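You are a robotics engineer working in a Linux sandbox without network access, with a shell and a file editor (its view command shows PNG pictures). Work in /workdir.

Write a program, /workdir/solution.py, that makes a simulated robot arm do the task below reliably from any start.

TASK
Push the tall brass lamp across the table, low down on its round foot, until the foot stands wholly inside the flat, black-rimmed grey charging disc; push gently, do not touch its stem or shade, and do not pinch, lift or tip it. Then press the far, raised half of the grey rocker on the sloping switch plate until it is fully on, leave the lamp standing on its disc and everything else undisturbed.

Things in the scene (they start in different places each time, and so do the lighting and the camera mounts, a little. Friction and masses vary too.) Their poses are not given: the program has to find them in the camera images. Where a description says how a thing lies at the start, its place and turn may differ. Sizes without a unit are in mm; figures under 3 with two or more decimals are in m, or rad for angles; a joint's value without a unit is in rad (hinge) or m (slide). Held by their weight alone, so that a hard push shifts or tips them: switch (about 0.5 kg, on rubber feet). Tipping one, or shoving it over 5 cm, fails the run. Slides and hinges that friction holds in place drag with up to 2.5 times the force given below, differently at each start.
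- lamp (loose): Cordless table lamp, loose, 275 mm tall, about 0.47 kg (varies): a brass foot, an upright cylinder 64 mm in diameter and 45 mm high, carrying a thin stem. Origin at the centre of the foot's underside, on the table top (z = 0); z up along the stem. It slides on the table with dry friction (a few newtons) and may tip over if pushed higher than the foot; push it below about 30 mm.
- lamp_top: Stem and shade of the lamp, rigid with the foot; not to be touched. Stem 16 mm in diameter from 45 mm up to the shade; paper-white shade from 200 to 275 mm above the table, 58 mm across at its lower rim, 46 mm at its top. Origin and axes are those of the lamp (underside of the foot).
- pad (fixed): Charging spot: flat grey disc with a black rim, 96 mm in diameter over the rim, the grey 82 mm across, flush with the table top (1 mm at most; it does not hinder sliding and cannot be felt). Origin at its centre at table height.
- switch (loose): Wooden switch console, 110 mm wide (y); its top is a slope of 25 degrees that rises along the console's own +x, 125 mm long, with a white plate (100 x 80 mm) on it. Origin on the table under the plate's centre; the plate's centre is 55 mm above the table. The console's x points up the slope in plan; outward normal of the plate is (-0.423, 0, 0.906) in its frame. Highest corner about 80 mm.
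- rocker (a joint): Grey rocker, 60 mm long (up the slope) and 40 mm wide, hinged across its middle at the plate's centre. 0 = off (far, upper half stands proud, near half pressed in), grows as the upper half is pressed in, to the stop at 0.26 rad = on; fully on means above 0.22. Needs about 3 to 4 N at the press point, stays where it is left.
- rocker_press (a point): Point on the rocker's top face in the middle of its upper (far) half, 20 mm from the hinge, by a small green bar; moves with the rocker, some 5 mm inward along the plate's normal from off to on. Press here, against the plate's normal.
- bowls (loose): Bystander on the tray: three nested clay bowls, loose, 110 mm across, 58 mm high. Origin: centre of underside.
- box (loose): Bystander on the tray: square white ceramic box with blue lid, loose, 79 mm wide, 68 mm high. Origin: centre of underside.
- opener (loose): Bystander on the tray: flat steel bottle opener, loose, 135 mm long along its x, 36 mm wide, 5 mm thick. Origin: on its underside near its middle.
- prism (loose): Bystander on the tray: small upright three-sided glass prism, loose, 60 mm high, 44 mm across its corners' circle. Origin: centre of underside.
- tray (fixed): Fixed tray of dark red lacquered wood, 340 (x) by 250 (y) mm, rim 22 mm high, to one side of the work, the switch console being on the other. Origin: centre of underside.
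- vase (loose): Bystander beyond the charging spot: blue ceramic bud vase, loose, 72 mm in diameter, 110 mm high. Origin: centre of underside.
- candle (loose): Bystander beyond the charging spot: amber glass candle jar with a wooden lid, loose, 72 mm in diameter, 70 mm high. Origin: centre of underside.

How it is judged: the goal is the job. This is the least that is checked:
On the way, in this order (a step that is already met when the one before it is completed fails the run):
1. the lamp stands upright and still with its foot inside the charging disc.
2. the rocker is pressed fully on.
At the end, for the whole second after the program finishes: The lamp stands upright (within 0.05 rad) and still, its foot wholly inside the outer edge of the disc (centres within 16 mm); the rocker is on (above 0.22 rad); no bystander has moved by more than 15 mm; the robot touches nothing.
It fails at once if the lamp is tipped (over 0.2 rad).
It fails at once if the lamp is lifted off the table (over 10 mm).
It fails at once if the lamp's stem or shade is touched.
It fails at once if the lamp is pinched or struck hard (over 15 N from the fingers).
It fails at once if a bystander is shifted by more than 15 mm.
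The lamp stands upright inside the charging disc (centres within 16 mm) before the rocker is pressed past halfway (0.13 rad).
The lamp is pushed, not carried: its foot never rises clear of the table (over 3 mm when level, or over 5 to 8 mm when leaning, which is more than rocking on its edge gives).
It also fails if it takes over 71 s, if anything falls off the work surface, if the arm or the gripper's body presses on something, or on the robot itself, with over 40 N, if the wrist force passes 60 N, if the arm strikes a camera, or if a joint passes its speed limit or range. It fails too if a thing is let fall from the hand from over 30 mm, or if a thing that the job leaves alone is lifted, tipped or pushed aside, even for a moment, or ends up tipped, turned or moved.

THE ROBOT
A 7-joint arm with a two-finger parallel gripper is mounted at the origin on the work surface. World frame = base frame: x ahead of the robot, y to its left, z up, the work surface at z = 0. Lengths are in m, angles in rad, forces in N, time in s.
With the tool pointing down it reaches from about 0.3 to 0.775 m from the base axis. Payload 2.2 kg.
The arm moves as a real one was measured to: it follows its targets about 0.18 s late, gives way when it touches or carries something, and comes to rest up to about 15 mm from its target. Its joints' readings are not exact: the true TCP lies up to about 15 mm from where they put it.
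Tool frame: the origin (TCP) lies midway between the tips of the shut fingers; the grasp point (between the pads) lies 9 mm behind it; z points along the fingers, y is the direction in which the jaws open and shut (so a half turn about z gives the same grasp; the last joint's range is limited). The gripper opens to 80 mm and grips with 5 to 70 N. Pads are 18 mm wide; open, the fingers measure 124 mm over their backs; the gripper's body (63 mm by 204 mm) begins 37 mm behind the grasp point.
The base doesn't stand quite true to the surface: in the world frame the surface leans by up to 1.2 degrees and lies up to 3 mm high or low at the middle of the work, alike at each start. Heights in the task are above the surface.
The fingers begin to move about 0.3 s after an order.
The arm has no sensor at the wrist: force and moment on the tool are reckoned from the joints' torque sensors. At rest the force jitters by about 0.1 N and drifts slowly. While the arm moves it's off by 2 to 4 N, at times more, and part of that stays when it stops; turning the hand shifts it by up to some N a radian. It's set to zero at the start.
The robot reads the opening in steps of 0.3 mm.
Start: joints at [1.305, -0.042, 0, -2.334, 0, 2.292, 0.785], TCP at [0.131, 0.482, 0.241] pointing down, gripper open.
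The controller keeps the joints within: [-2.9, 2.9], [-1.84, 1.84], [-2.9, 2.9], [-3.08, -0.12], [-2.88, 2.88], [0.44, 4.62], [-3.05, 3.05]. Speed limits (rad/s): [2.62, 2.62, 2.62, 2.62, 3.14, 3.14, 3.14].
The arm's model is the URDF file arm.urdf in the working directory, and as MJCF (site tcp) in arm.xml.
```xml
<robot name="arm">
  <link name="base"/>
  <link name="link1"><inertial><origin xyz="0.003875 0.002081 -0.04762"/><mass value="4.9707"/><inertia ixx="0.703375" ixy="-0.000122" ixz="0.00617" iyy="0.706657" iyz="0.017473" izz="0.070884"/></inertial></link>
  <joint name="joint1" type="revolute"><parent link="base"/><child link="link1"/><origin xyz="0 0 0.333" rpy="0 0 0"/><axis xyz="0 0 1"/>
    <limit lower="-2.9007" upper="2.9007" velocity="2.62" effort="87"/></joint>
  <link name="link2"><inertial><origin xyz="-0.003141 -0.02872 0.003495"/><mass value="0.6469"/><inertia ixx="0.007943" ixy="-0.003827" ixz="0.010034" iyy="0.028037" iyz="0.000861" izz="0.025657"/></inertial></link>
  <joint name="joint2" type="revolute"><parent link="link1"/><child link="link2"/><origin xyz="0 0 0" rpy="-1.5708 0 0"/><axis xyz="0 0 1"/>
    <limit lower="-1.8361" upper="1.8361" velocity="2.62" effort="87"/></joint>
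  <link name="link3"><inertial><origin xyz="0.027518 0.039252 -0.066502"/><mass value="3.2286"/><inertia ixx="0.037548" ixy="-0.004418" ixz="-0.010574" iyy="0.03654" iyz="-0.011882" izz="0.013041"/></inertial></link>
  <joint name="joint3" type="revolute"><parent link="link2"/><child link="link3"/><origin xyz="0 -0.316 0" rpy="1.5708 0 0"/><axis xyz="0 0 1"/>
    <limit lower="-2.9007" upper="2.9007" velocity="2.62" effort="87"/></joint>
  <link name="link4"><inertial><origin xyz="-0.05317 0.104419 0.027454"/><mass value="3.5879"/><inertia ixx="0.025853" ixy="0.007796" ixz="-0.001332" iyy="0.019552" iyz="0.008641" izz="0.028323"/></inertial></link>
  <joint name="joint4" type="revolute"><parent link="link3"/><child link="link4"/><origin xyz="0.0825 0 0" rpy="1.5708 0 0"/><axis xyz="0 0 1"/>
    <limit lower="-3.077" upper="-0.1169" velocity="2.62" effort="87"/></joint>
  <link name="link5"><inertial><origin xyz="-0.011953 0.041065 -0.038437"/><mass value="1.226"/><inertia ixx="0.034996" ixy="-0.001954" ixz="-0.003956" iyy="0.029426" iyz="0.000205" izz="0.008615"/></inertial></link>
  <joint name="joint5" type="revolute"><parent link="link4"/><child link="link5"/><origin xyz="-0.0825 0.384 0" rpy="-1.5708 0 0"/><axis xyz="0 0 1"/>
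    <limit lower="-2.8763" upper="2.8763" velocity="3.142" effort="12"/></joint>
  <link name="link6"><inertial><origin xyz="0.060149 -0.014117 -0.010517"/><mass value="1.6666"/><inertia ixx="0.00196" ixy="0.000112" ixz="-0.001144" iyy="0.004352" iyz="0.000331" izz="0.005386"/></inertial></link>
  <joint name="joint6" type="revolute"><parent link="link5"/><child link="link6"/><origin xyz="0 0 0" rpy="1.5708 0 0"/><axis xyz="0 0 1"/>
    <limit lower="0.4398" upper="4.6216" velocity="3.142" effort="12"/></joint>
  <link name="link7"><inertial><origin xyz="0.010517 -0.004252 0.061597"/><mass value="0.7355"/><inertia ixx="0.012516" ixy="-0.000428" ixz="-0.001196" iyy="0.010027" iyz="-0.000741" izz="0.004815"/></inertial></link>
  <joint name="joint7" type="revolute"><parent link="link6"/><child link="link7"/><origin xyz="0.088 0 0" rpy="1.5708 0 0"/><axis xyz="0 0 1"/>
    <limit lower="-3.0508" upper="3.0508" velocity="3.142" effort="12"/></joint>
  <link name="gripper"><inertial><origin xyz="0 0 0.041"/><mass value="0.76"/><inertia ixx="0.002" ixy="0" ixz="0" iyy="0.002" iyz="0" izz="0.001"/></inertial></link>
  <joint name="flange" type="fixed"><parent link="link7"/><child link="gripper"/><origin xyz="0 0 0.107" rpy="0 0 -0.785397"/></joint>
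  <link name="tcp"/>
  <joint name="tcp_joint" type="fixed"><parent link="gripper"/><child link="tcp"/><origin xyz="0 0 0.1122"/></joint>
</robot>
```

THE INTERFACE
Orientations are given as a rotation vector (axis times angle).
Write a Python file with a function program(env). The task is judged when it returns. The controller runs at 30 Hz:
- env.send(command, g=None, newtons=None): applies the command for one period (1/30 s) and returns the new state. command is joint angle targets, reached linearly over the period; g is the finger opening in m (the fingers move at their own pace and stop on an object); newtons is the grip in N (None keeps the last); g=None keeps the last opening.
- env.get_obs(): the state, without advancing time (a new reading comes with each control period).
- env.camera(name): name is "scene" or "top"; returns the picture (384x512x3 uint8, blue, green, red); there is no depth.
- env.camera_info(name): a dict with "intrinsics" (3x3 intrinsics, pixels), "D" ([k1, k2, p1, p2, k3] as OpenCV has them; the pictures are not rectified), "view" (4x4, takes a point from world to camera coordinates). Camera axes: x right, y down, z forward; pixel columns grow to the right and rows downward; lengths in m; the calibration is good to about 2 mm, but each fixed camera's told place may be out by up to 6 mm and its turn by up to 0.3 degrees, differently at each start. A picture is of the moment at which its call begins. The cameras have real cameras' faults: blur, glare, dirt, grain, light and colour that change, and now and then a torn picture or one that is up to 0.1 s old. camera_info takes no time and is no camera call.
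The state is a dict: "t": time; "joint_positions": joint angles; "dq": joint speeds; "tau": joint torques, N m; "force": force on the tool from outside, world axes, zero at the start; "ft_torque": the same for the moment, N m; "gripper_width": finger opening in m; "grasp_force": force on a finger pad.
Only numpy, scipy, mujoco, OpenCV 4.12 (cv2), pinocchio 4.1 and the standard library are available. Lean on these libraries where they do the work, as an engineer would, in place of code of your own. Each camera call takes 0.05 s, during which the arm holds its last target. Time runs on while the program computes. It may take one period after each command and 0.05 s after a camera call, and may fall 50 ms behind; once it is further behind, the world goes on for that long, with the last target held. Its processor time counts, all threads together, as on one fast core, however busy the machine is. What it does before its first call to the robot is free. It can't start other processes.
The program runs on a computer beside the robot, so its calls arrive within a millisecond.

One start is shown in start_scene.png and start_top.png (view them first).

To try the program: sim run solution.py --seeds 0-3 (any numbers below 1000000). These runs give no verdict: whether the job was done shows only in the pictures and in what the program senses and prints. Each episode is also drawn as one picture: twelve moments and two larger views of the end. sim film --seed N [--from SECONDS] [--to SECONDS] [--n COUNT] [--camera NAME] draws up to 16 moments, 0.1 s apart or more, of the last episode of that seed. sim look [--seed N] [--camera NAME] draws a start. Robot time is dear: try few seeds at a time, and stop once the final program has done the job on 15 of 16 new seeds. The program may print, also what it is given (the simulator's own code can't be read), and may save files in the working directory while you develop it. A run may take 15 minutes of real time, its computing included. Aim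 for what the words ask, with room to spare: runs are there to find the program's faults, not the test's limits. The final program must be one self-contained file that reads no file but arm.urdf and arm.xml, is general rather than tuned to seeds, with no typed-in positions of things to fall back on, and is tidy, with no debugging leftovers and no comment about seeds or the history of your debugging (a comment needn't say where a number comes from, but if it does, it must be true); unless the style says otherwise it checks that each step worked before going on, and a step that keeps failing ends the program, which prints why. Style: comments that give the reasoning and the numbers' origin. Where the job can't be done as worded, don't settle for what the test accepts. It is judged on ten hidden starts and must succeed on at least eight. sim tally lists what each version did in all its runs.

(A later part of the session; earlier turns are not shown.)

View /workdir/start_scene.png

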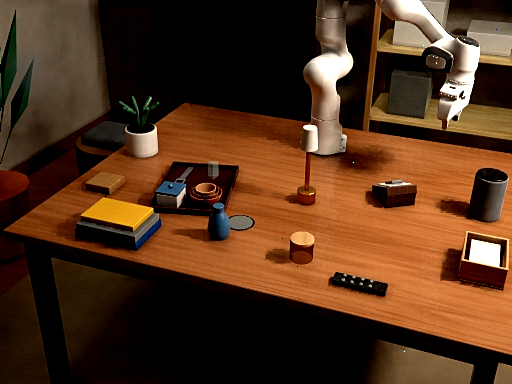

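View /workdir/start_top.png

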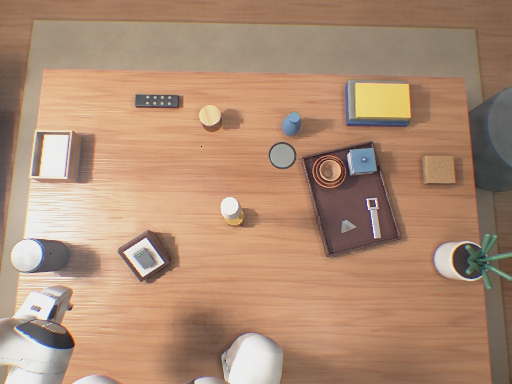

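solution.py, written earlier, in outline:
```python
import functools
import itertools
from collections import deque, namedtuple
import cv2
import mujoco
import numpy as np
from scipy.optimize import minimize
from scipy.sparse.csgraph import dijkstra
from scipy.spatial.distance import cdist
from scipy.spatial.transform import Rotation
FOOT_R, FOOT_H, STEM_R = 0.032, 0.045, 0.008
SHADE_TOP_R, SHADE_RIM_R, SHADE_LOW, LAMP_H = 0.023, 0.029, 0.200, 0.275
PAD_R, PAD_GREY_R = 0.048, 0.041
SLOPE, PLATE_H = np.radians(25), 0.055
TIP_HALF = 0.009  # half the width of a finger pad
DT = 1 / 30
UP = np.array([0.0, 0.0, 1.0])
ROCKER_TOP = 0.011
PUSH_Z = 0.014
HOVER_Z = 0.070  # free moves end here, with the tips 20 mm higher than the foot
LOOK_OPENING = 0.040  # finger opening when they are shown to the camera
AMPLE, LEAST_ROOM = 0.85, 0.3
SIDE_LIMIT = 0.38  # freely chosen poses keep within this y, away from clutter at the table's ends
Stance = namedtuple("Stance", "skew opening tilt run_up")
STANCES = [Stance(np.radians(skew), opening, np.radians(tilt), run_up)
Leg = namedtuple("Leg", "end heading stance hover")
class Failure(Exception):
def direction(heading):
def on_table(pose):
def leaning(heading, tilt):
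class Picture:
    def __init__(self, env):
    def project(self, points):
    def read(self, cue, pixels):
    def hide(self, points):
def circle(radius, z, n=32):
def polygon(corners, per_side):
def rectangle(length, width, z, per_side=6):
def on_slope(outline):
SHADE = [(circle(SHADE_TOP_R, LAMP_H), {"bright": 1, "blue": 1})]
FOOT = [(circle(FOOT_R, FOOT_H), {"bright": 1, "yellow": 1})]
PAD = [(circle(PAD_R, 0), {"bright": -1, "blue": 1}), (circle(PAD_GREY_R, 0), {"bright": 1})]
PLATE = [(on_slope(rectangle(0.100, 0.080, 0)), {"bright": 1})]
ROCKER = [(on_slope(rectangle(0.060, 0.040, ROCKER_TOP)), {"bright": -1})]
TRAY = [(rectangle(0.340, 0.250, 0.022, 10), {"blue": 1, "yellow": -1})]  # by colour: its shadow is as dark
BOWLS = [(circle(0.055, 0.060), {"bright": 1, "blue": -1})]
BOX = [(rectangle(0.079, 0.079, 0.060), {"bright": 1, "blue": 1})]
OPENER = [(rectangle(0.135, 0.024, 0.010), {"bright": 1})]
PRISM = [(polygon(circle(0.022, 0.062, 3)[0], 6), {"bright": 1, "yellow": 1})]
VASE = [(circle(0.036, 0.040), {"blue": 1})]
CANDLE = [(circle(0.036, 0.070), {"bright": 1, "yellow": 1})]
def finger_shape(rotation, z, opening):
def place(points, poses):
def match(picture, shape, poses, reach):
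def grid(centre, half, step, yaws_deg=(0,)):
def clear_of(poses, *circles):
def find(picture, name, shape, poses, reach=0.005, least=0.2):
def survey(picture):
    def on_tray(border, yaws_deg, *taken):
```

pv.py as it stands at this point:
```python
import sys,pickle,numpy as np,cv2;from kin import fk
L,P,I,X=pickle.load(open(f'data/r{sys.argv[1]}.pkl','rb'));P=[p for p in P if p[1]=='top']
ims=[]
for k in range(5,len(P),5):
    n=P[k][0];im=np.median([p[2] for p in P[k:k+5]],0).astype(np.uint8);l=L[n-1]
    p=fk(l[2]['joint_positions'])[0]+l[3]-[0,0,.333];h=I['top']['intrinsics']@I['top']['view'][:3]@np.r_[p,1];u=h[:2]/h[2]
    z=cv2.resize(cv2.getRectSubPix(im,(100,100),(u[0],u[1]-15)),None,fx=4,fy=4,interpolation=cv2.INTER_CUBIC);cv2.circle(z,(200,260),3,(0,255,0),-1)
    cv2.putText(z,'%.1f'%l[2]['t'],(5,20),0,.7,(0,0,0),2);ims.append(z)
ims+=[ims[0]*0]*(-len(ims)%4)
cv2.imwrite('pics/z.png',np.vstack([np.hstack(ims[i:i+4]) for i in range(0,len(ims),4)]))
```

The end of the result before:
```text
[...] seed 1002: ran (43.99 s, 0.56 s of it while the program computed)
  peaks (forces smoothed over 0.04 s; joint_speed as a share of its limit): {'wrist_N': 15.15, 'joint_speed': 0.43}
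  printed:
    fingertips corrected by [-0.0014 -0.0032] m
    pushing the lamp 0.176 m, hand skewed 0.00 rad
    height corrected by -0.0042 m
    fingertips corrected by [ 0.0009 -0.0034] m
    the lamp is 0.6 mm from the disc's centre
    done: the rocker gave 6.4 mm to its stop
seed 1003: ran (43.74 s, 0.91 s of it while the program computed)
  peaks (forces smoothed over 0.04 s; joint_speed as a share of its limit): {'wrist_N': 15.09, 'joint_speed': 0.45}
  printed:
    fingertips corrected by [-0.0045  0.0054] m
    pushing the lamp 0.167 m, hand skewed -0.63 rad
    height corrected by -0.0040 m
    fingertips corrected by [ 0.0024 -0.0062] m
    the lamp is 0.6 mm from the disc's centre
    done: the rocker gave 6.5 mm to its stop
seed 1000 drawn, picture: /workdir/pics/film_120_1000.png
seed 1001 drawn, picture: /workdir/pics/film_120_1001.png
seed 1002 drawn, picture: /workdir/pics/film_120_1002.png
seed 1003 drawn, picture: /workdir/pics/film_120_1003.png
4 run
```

```bash
cd /workdir; cat > ends.py <<'E'
import sys,glob,cv2,numpy as np
ims=[]
for s in range(int(sys.argv[1]),int(sys.argv[2])+1):
    im=cv2.imread(sorted(glob.glob(f'pics/film_*_{s}.png'))[-1]);a=im[0:225,0:300]
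    row=np.hstack([cv2.resize(a[50:190,20:300],(560,280),interpolation=cv2.INTER_CUBIC),im[760:1040,80:530],cv2.resize(im[820:1030,680:1150],None,fx=4/3,fy=4/3,interpolation=cv2.INTER_CUBIC)]);cv2.putText(row,str(s),(5,22),0,.7,(0,255,0),2);ims.append(row)
cv2.imwrite('pics/z.png',np.vstack(ims))
E
python3 ends.py 1000 1003
```

View /workdir/pics/z.png

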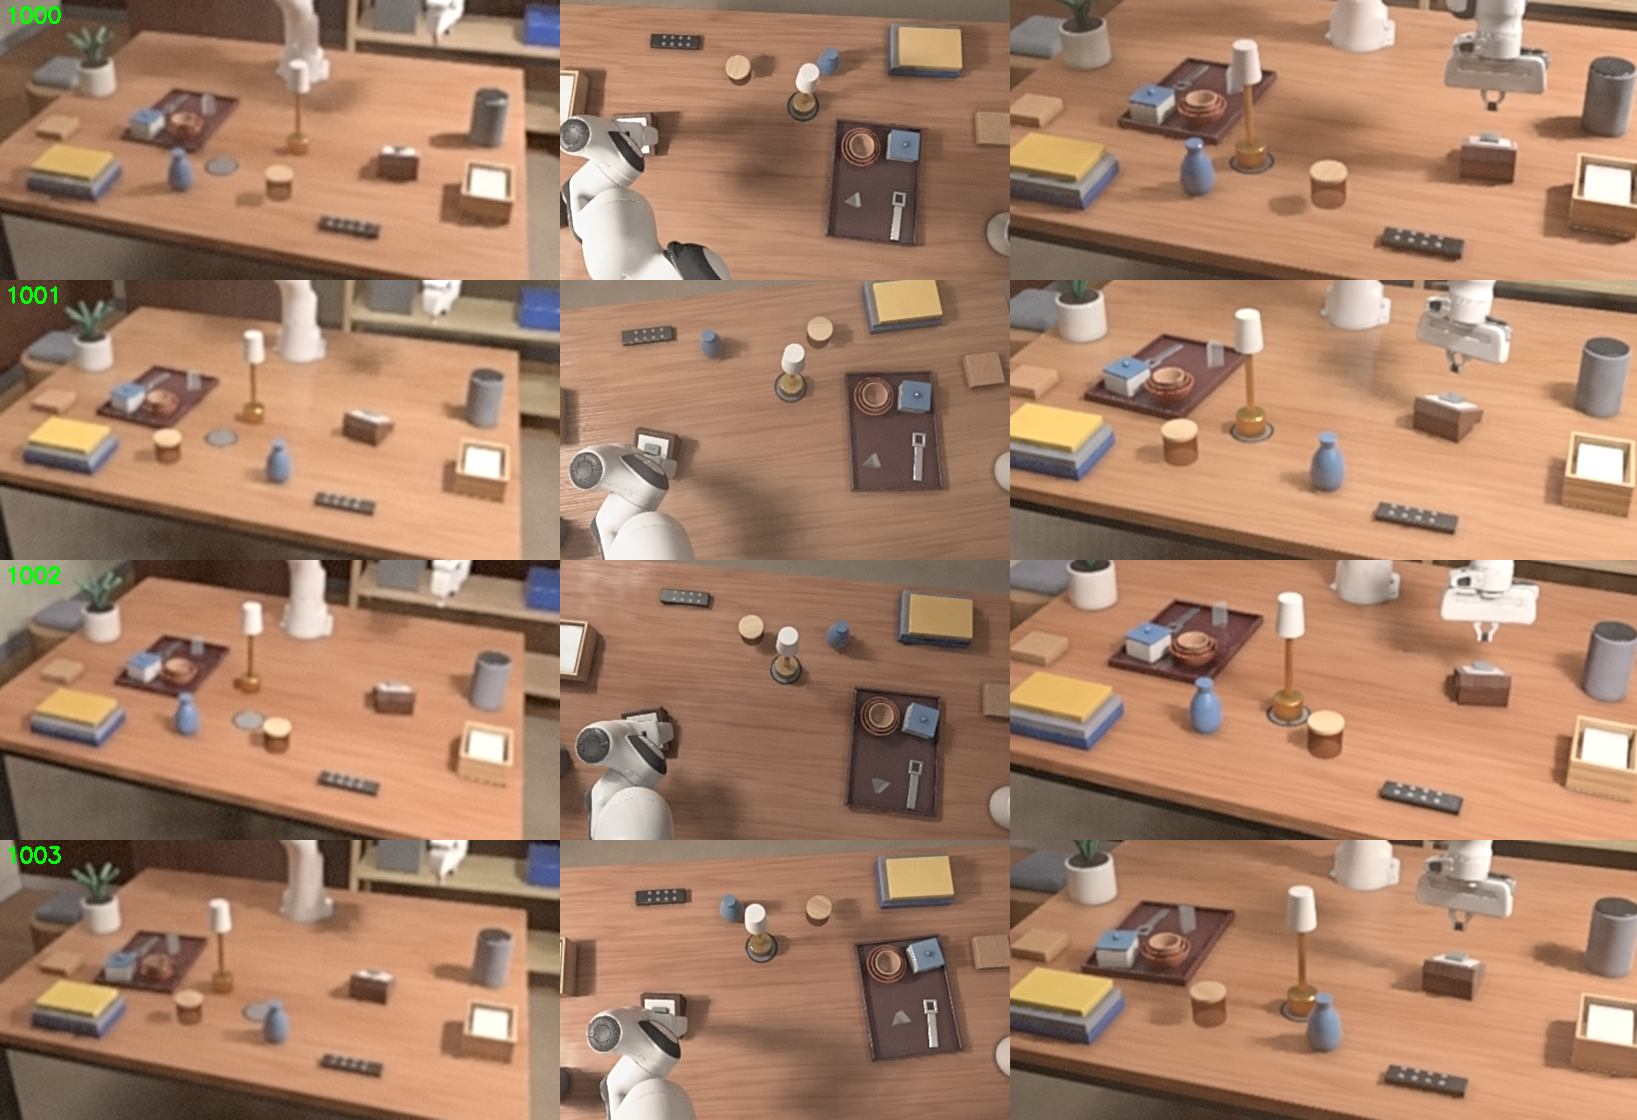

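```bash
cd /workdir; sim run solution.py --seeds 1004-1009 | grep -v -e drawn -e corrected -e printed; python3 ends.py 1004 1009
```

View /workdir/pics/z.png

```text
seed 1004: ran (44.4 s, 0.52 s of it while the program computed)
  peaks (forces smoothed over 0.04 s; joint_speed as a share of its limit): {'wrist_N': 15.41, 'joint_speed': 0.43}
    pushing the lamp 0.208 m, hand skewed 0.00 rad
    trying again: the hand moved during the picture
    the lamp is 0.4 mm from the disc's centre
    done: the rocker gave 6.6 mm to its stop
seed 1005: ran (41.95 s, 0.63 s of it while the program computed)
  peaks (forces smoothed over 0.04 s; joint_speed as a share of its limit): {'wrist_N': 14.65, 'joint_speed': 0.44}
    pushing the lamp 0.134 m, hand skewed 0.00 rad
    the lamp is 0.4 mm from the disc's centre
    done: the rocker gave 6.6 mm to its stop
seed 1006: ran (44.44 s, 0.61 s of it while the program computed)
  peaks (forces smoothed over 0.04 s; joint_speed as a share of its limit): {'wrist_N': 14.83, 'joint_speed': 0.46}
    pushing the lamp 0.237 m, hand skewed 0.00 rad
    the lamp is 0.4 mm from the disc's centre
    done: the rocker gave 6.6 mm to its stop
seed 1007: ran (47.23 s, 0.97 s of it while the program computed)
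  peaks (forces smoothed over 0.04 s; joint_speed as a share of its limit): {'wrist_N': 15.38, 'joint_speed': 0.41}
    pushing the lamp 0.259 m, hand skewed 0.21 rad
    the lamp is 0.9 mm from the disc's centre
    done: the rocker gave 6.8 mm to its stop
seed 1008: ran (45.3 s, 0.8 s of it while the program computed)
  peaks (forces smoothed over 0.04 s; joint_speed as a share of its limit): {'wrist_N': 15.82, 'joint_speed': 0.41}
    pushing the lamp 0.225 m, hand skewed 0.00 rad
    the lamp is 0.3 mm from the disc's centre
    done: the rocker gave 5.9 mm to its stop
seed 1009: ran (44.54 s, 0.71 s of it while the program computed)
  peaks (forces smoothed over 0.04 s; joint_speed as a share of its limit): {'wrist_N': 14.95, 'joint_speed': 0.42}
    pushing the lamp 0.180 m, hand skewed 0.00 rad
    the lamp is 0.1 mm from the disc's centre
    done: the rocker gave 5.9 mm to its stop
6 run
```

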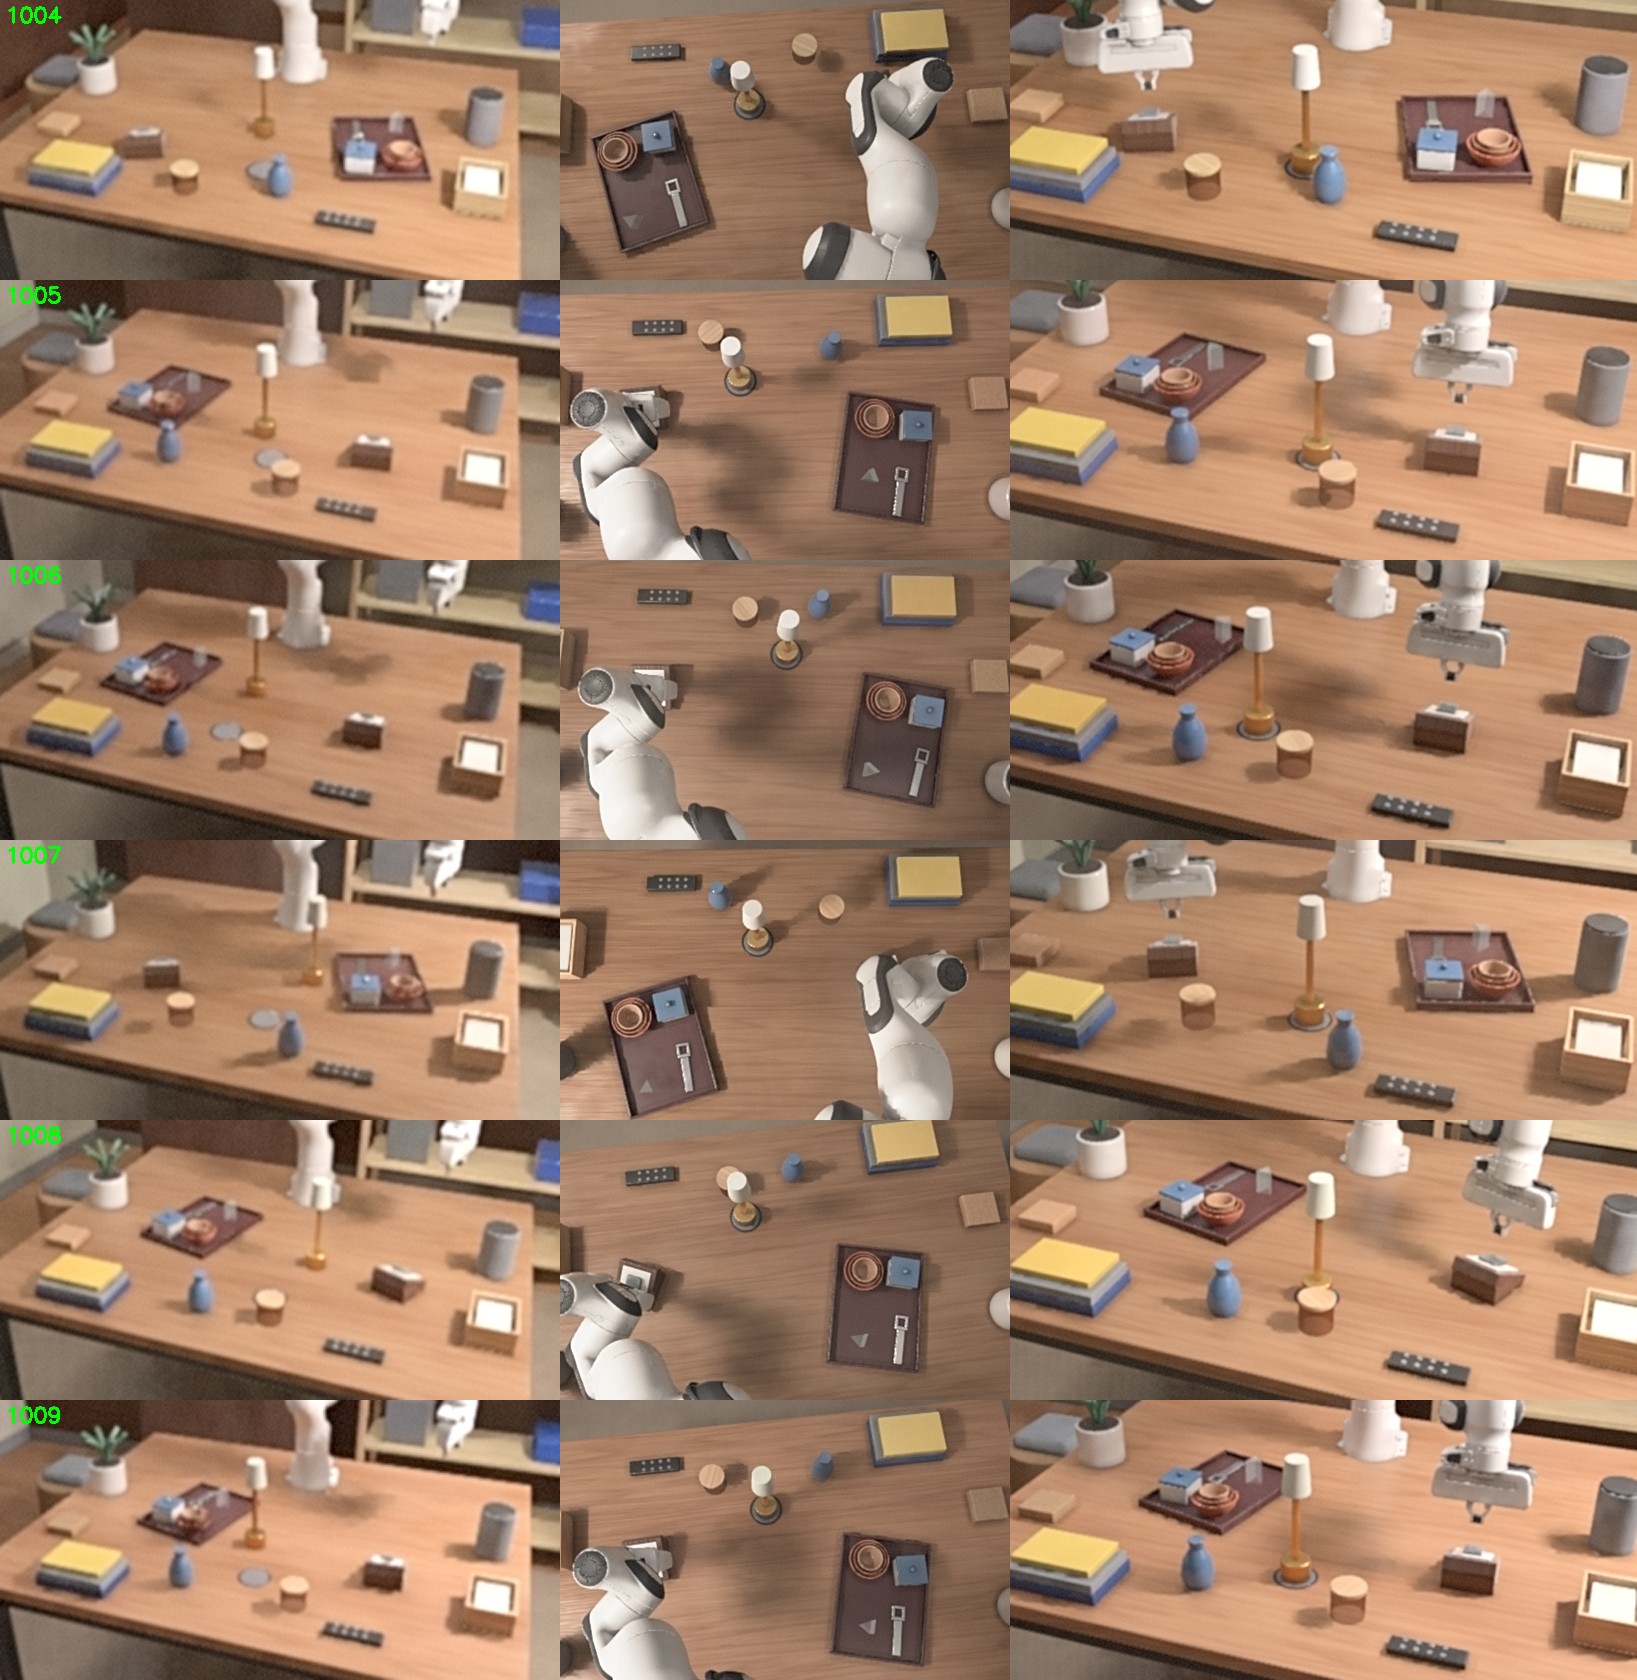

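```bash
cd /workdir; sim run solution.py --seeds 1010-1015 | grep -v -e drawn -e corrected -e printed; python3 ends.py 1010 1015; md5sum solution.py; sim tally
```

View /workdir/pics/z.png

```text
seed 1010: ran (42.83 s, 1.07 s of it while the program computed)
  peaks (forces smoothed over 0.04 s; joint_speed as a share of its limit): {'wrist_N': 15.23, 'joint_speed': 0.47}
    pushing the lamp 0.132 m, hand skewed 0.00 rad
    the lamp is 0.3 mm from the disc's centre
    done: the rocker gave 5.7 mm to its stop
seed 1011: ran (42.28 s, 0.88 s of it while the program computed)
  peaks (forces smoothed over 0.04 s; joint_speed as a share of its limit): {'wrist_N': 15.02, 'joint_speed': 0.49}
    pushing the lamp 0.167 m, hand skewed 0.00 rad
    the lamp is 1.1 mm from the disc's centre
    done: the rocker gave 6.5 mm to its stop
seed 1012: ran (44.52 s, 0.82 s of it while the program computed)
  peaks (forces smoothed over 0.04 s; joint_speed as a share of its limit): {'wrist_N': 15.15, 'joint_speed': 0.43}
    pushing the lamp 0.199 m, hand skewed 0.00 rad
    the lamp is 0.7 mm from the disc's centre
    done: the rocker gave 6.1 mm to its stop
seed 1013: ran (41.57 s, 0.58 s of it while the program computed)
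  peaks (forces smoothed over 0.04 s; joint_speed as a share of its limit): {'wrist_N': 15.31, 'joint_speed': 0.41}
    pushing the lamp 0.102 m, hand skewed -0.21 rad
    the lamp is 0.3 mm from the disc's centre
    done: the rocker gave 6.7 mm to its stop
seed 1014: ran (57.37 s, 1.1 s of it while the program computed)
  peaks (forces smoothed over 0.04 s; joint_speed as a share of its limit): {'wrist_N': 15.15, 'joint_speed': 0.41}
    pushing the lamp 0.040 m, hand skewed 0.79 rad
    pushing the lamp 0.163 m, hand skewed 0.00 rad
    the lamp is 0.5 mm from the disc's centre
    done: the rocker gave 6.0 mm to its stop
seed 1015: ran (55.87 s, 0.73 s of it while the program computed)
  peaks (forces smoothed over 0.04 s; joint_speed as a share of its limit): {'wrist_N': 15.44, 'joint_speed': 0.42}
    pushing the lamp 0.040 m, hand skewed 0.63 rad
    pushing the lamp 0.168 m, hand skewed 0.00 rad
    the lamp is 1.2 mm from the disc's centre
    done: the rocker gave 5.9 mm to its stop
6 run
3ca61f77e8b0c11dda2eb2934059dae8  solution.py
version 1, grab.py: 4 runs, on seeds 0-3; peak wrist force 0 N, highest fall 0 mm, largest shift of a thing to be left alone 0 mm
version 2, grab.py: 96 runs, on seeds 4-99; peak wrist force 0 N, highest fall 0 mm, largest shift of a thing to be left alone 0 mm
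version 3, exp1.py: 1 runs, on seeds 1; peak wrist force 13 N, highest fall 0 mm, largest shift of a thing to be left alone 0 mm
version 4, exp2.py: 2 runs, on seeds 1,12; peak wrist force 11 N, highest fall 0 mm, largest shift of a thing to be left alone 0 mm
version 5, dev.py: 4 runs, on seeds 0,12; peak wrist force 19 N, highest fall 0 mm, largest shift of a thing to be left alone 0 mm
version 6, dev.py: 4 runs, on seeds 22,28,42,92; peak wrist force 57 N, highest fall 0 mm, largest shift of a thing to be left alone 0 mm
version 7, dev.py: 5 runs, on seeds 22,28,30,50; peak wrist force 57 N, highest fall 0 mm, largest shift of a thing to be left alone 0 mm
version 8, solution.py as it stands: 16 runs, on seeds 1000-1015; peak wrist force 16 N, highest fall 0 mm, largest shift of a thing to be left alone 0 mm
```

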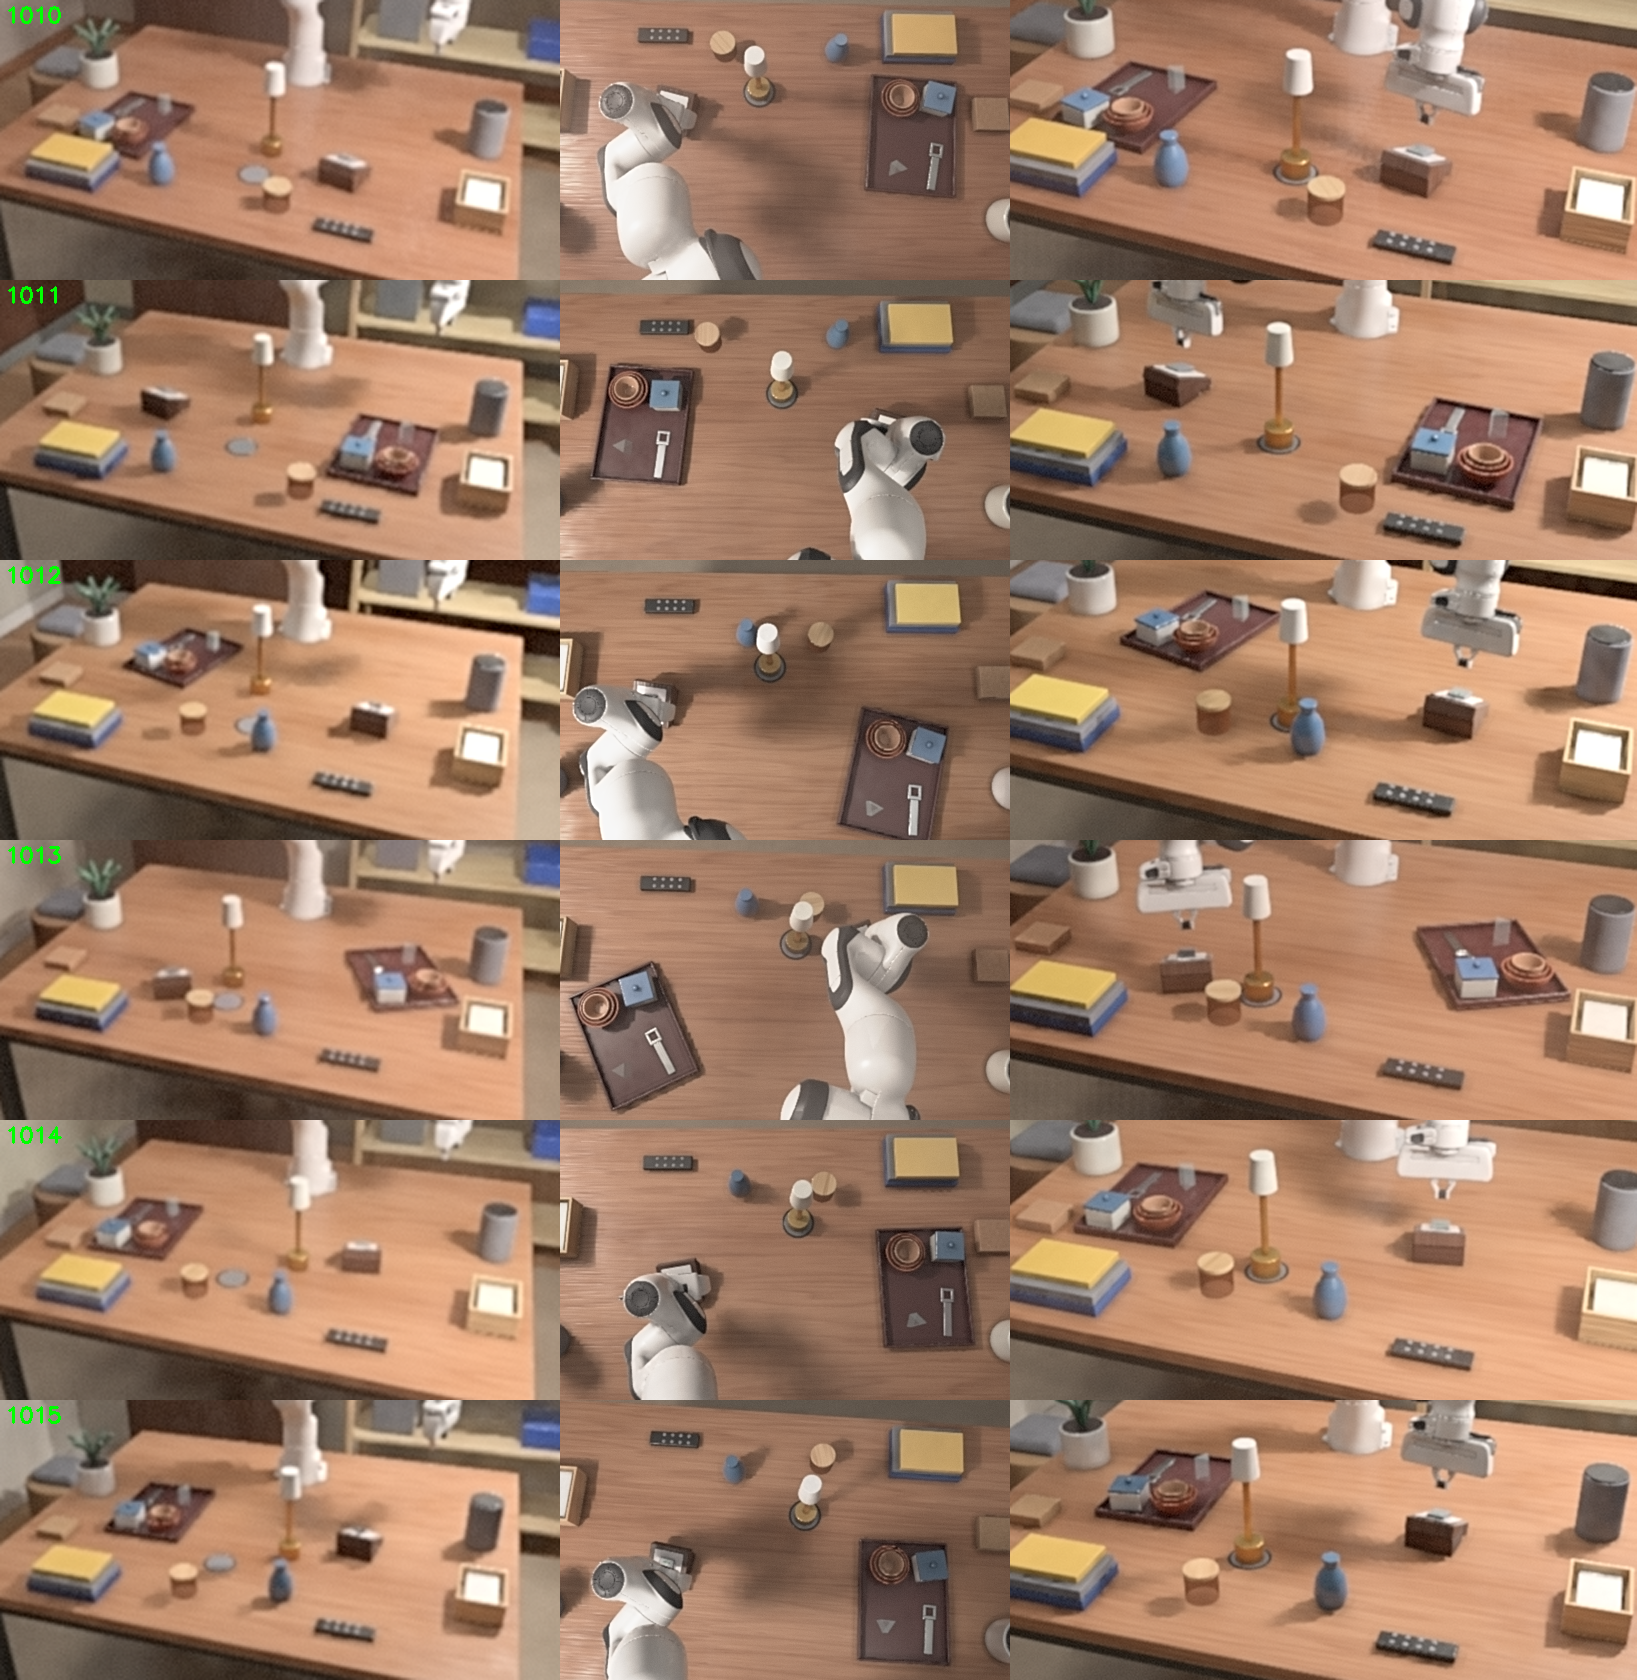

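```bash
cd /workdir; mkdir -p dev_files; for f in *.py *.log sur.npy data; do [ "$f" != solution.py ] && mv "$f" dev_files/; done; rm -rf __pycache__; ls; md5sum solution.py; python3 -B -c "import solution; print(solution.program)"
```

```text
arm.urdf
arm.xml
dev_files
pics
solution.py
start_scene.png
start_top.png
3ca61f77e8b0c11dda2eb2934059dae8  solution.py
<function program at 0x7fd623b2cae0>
```

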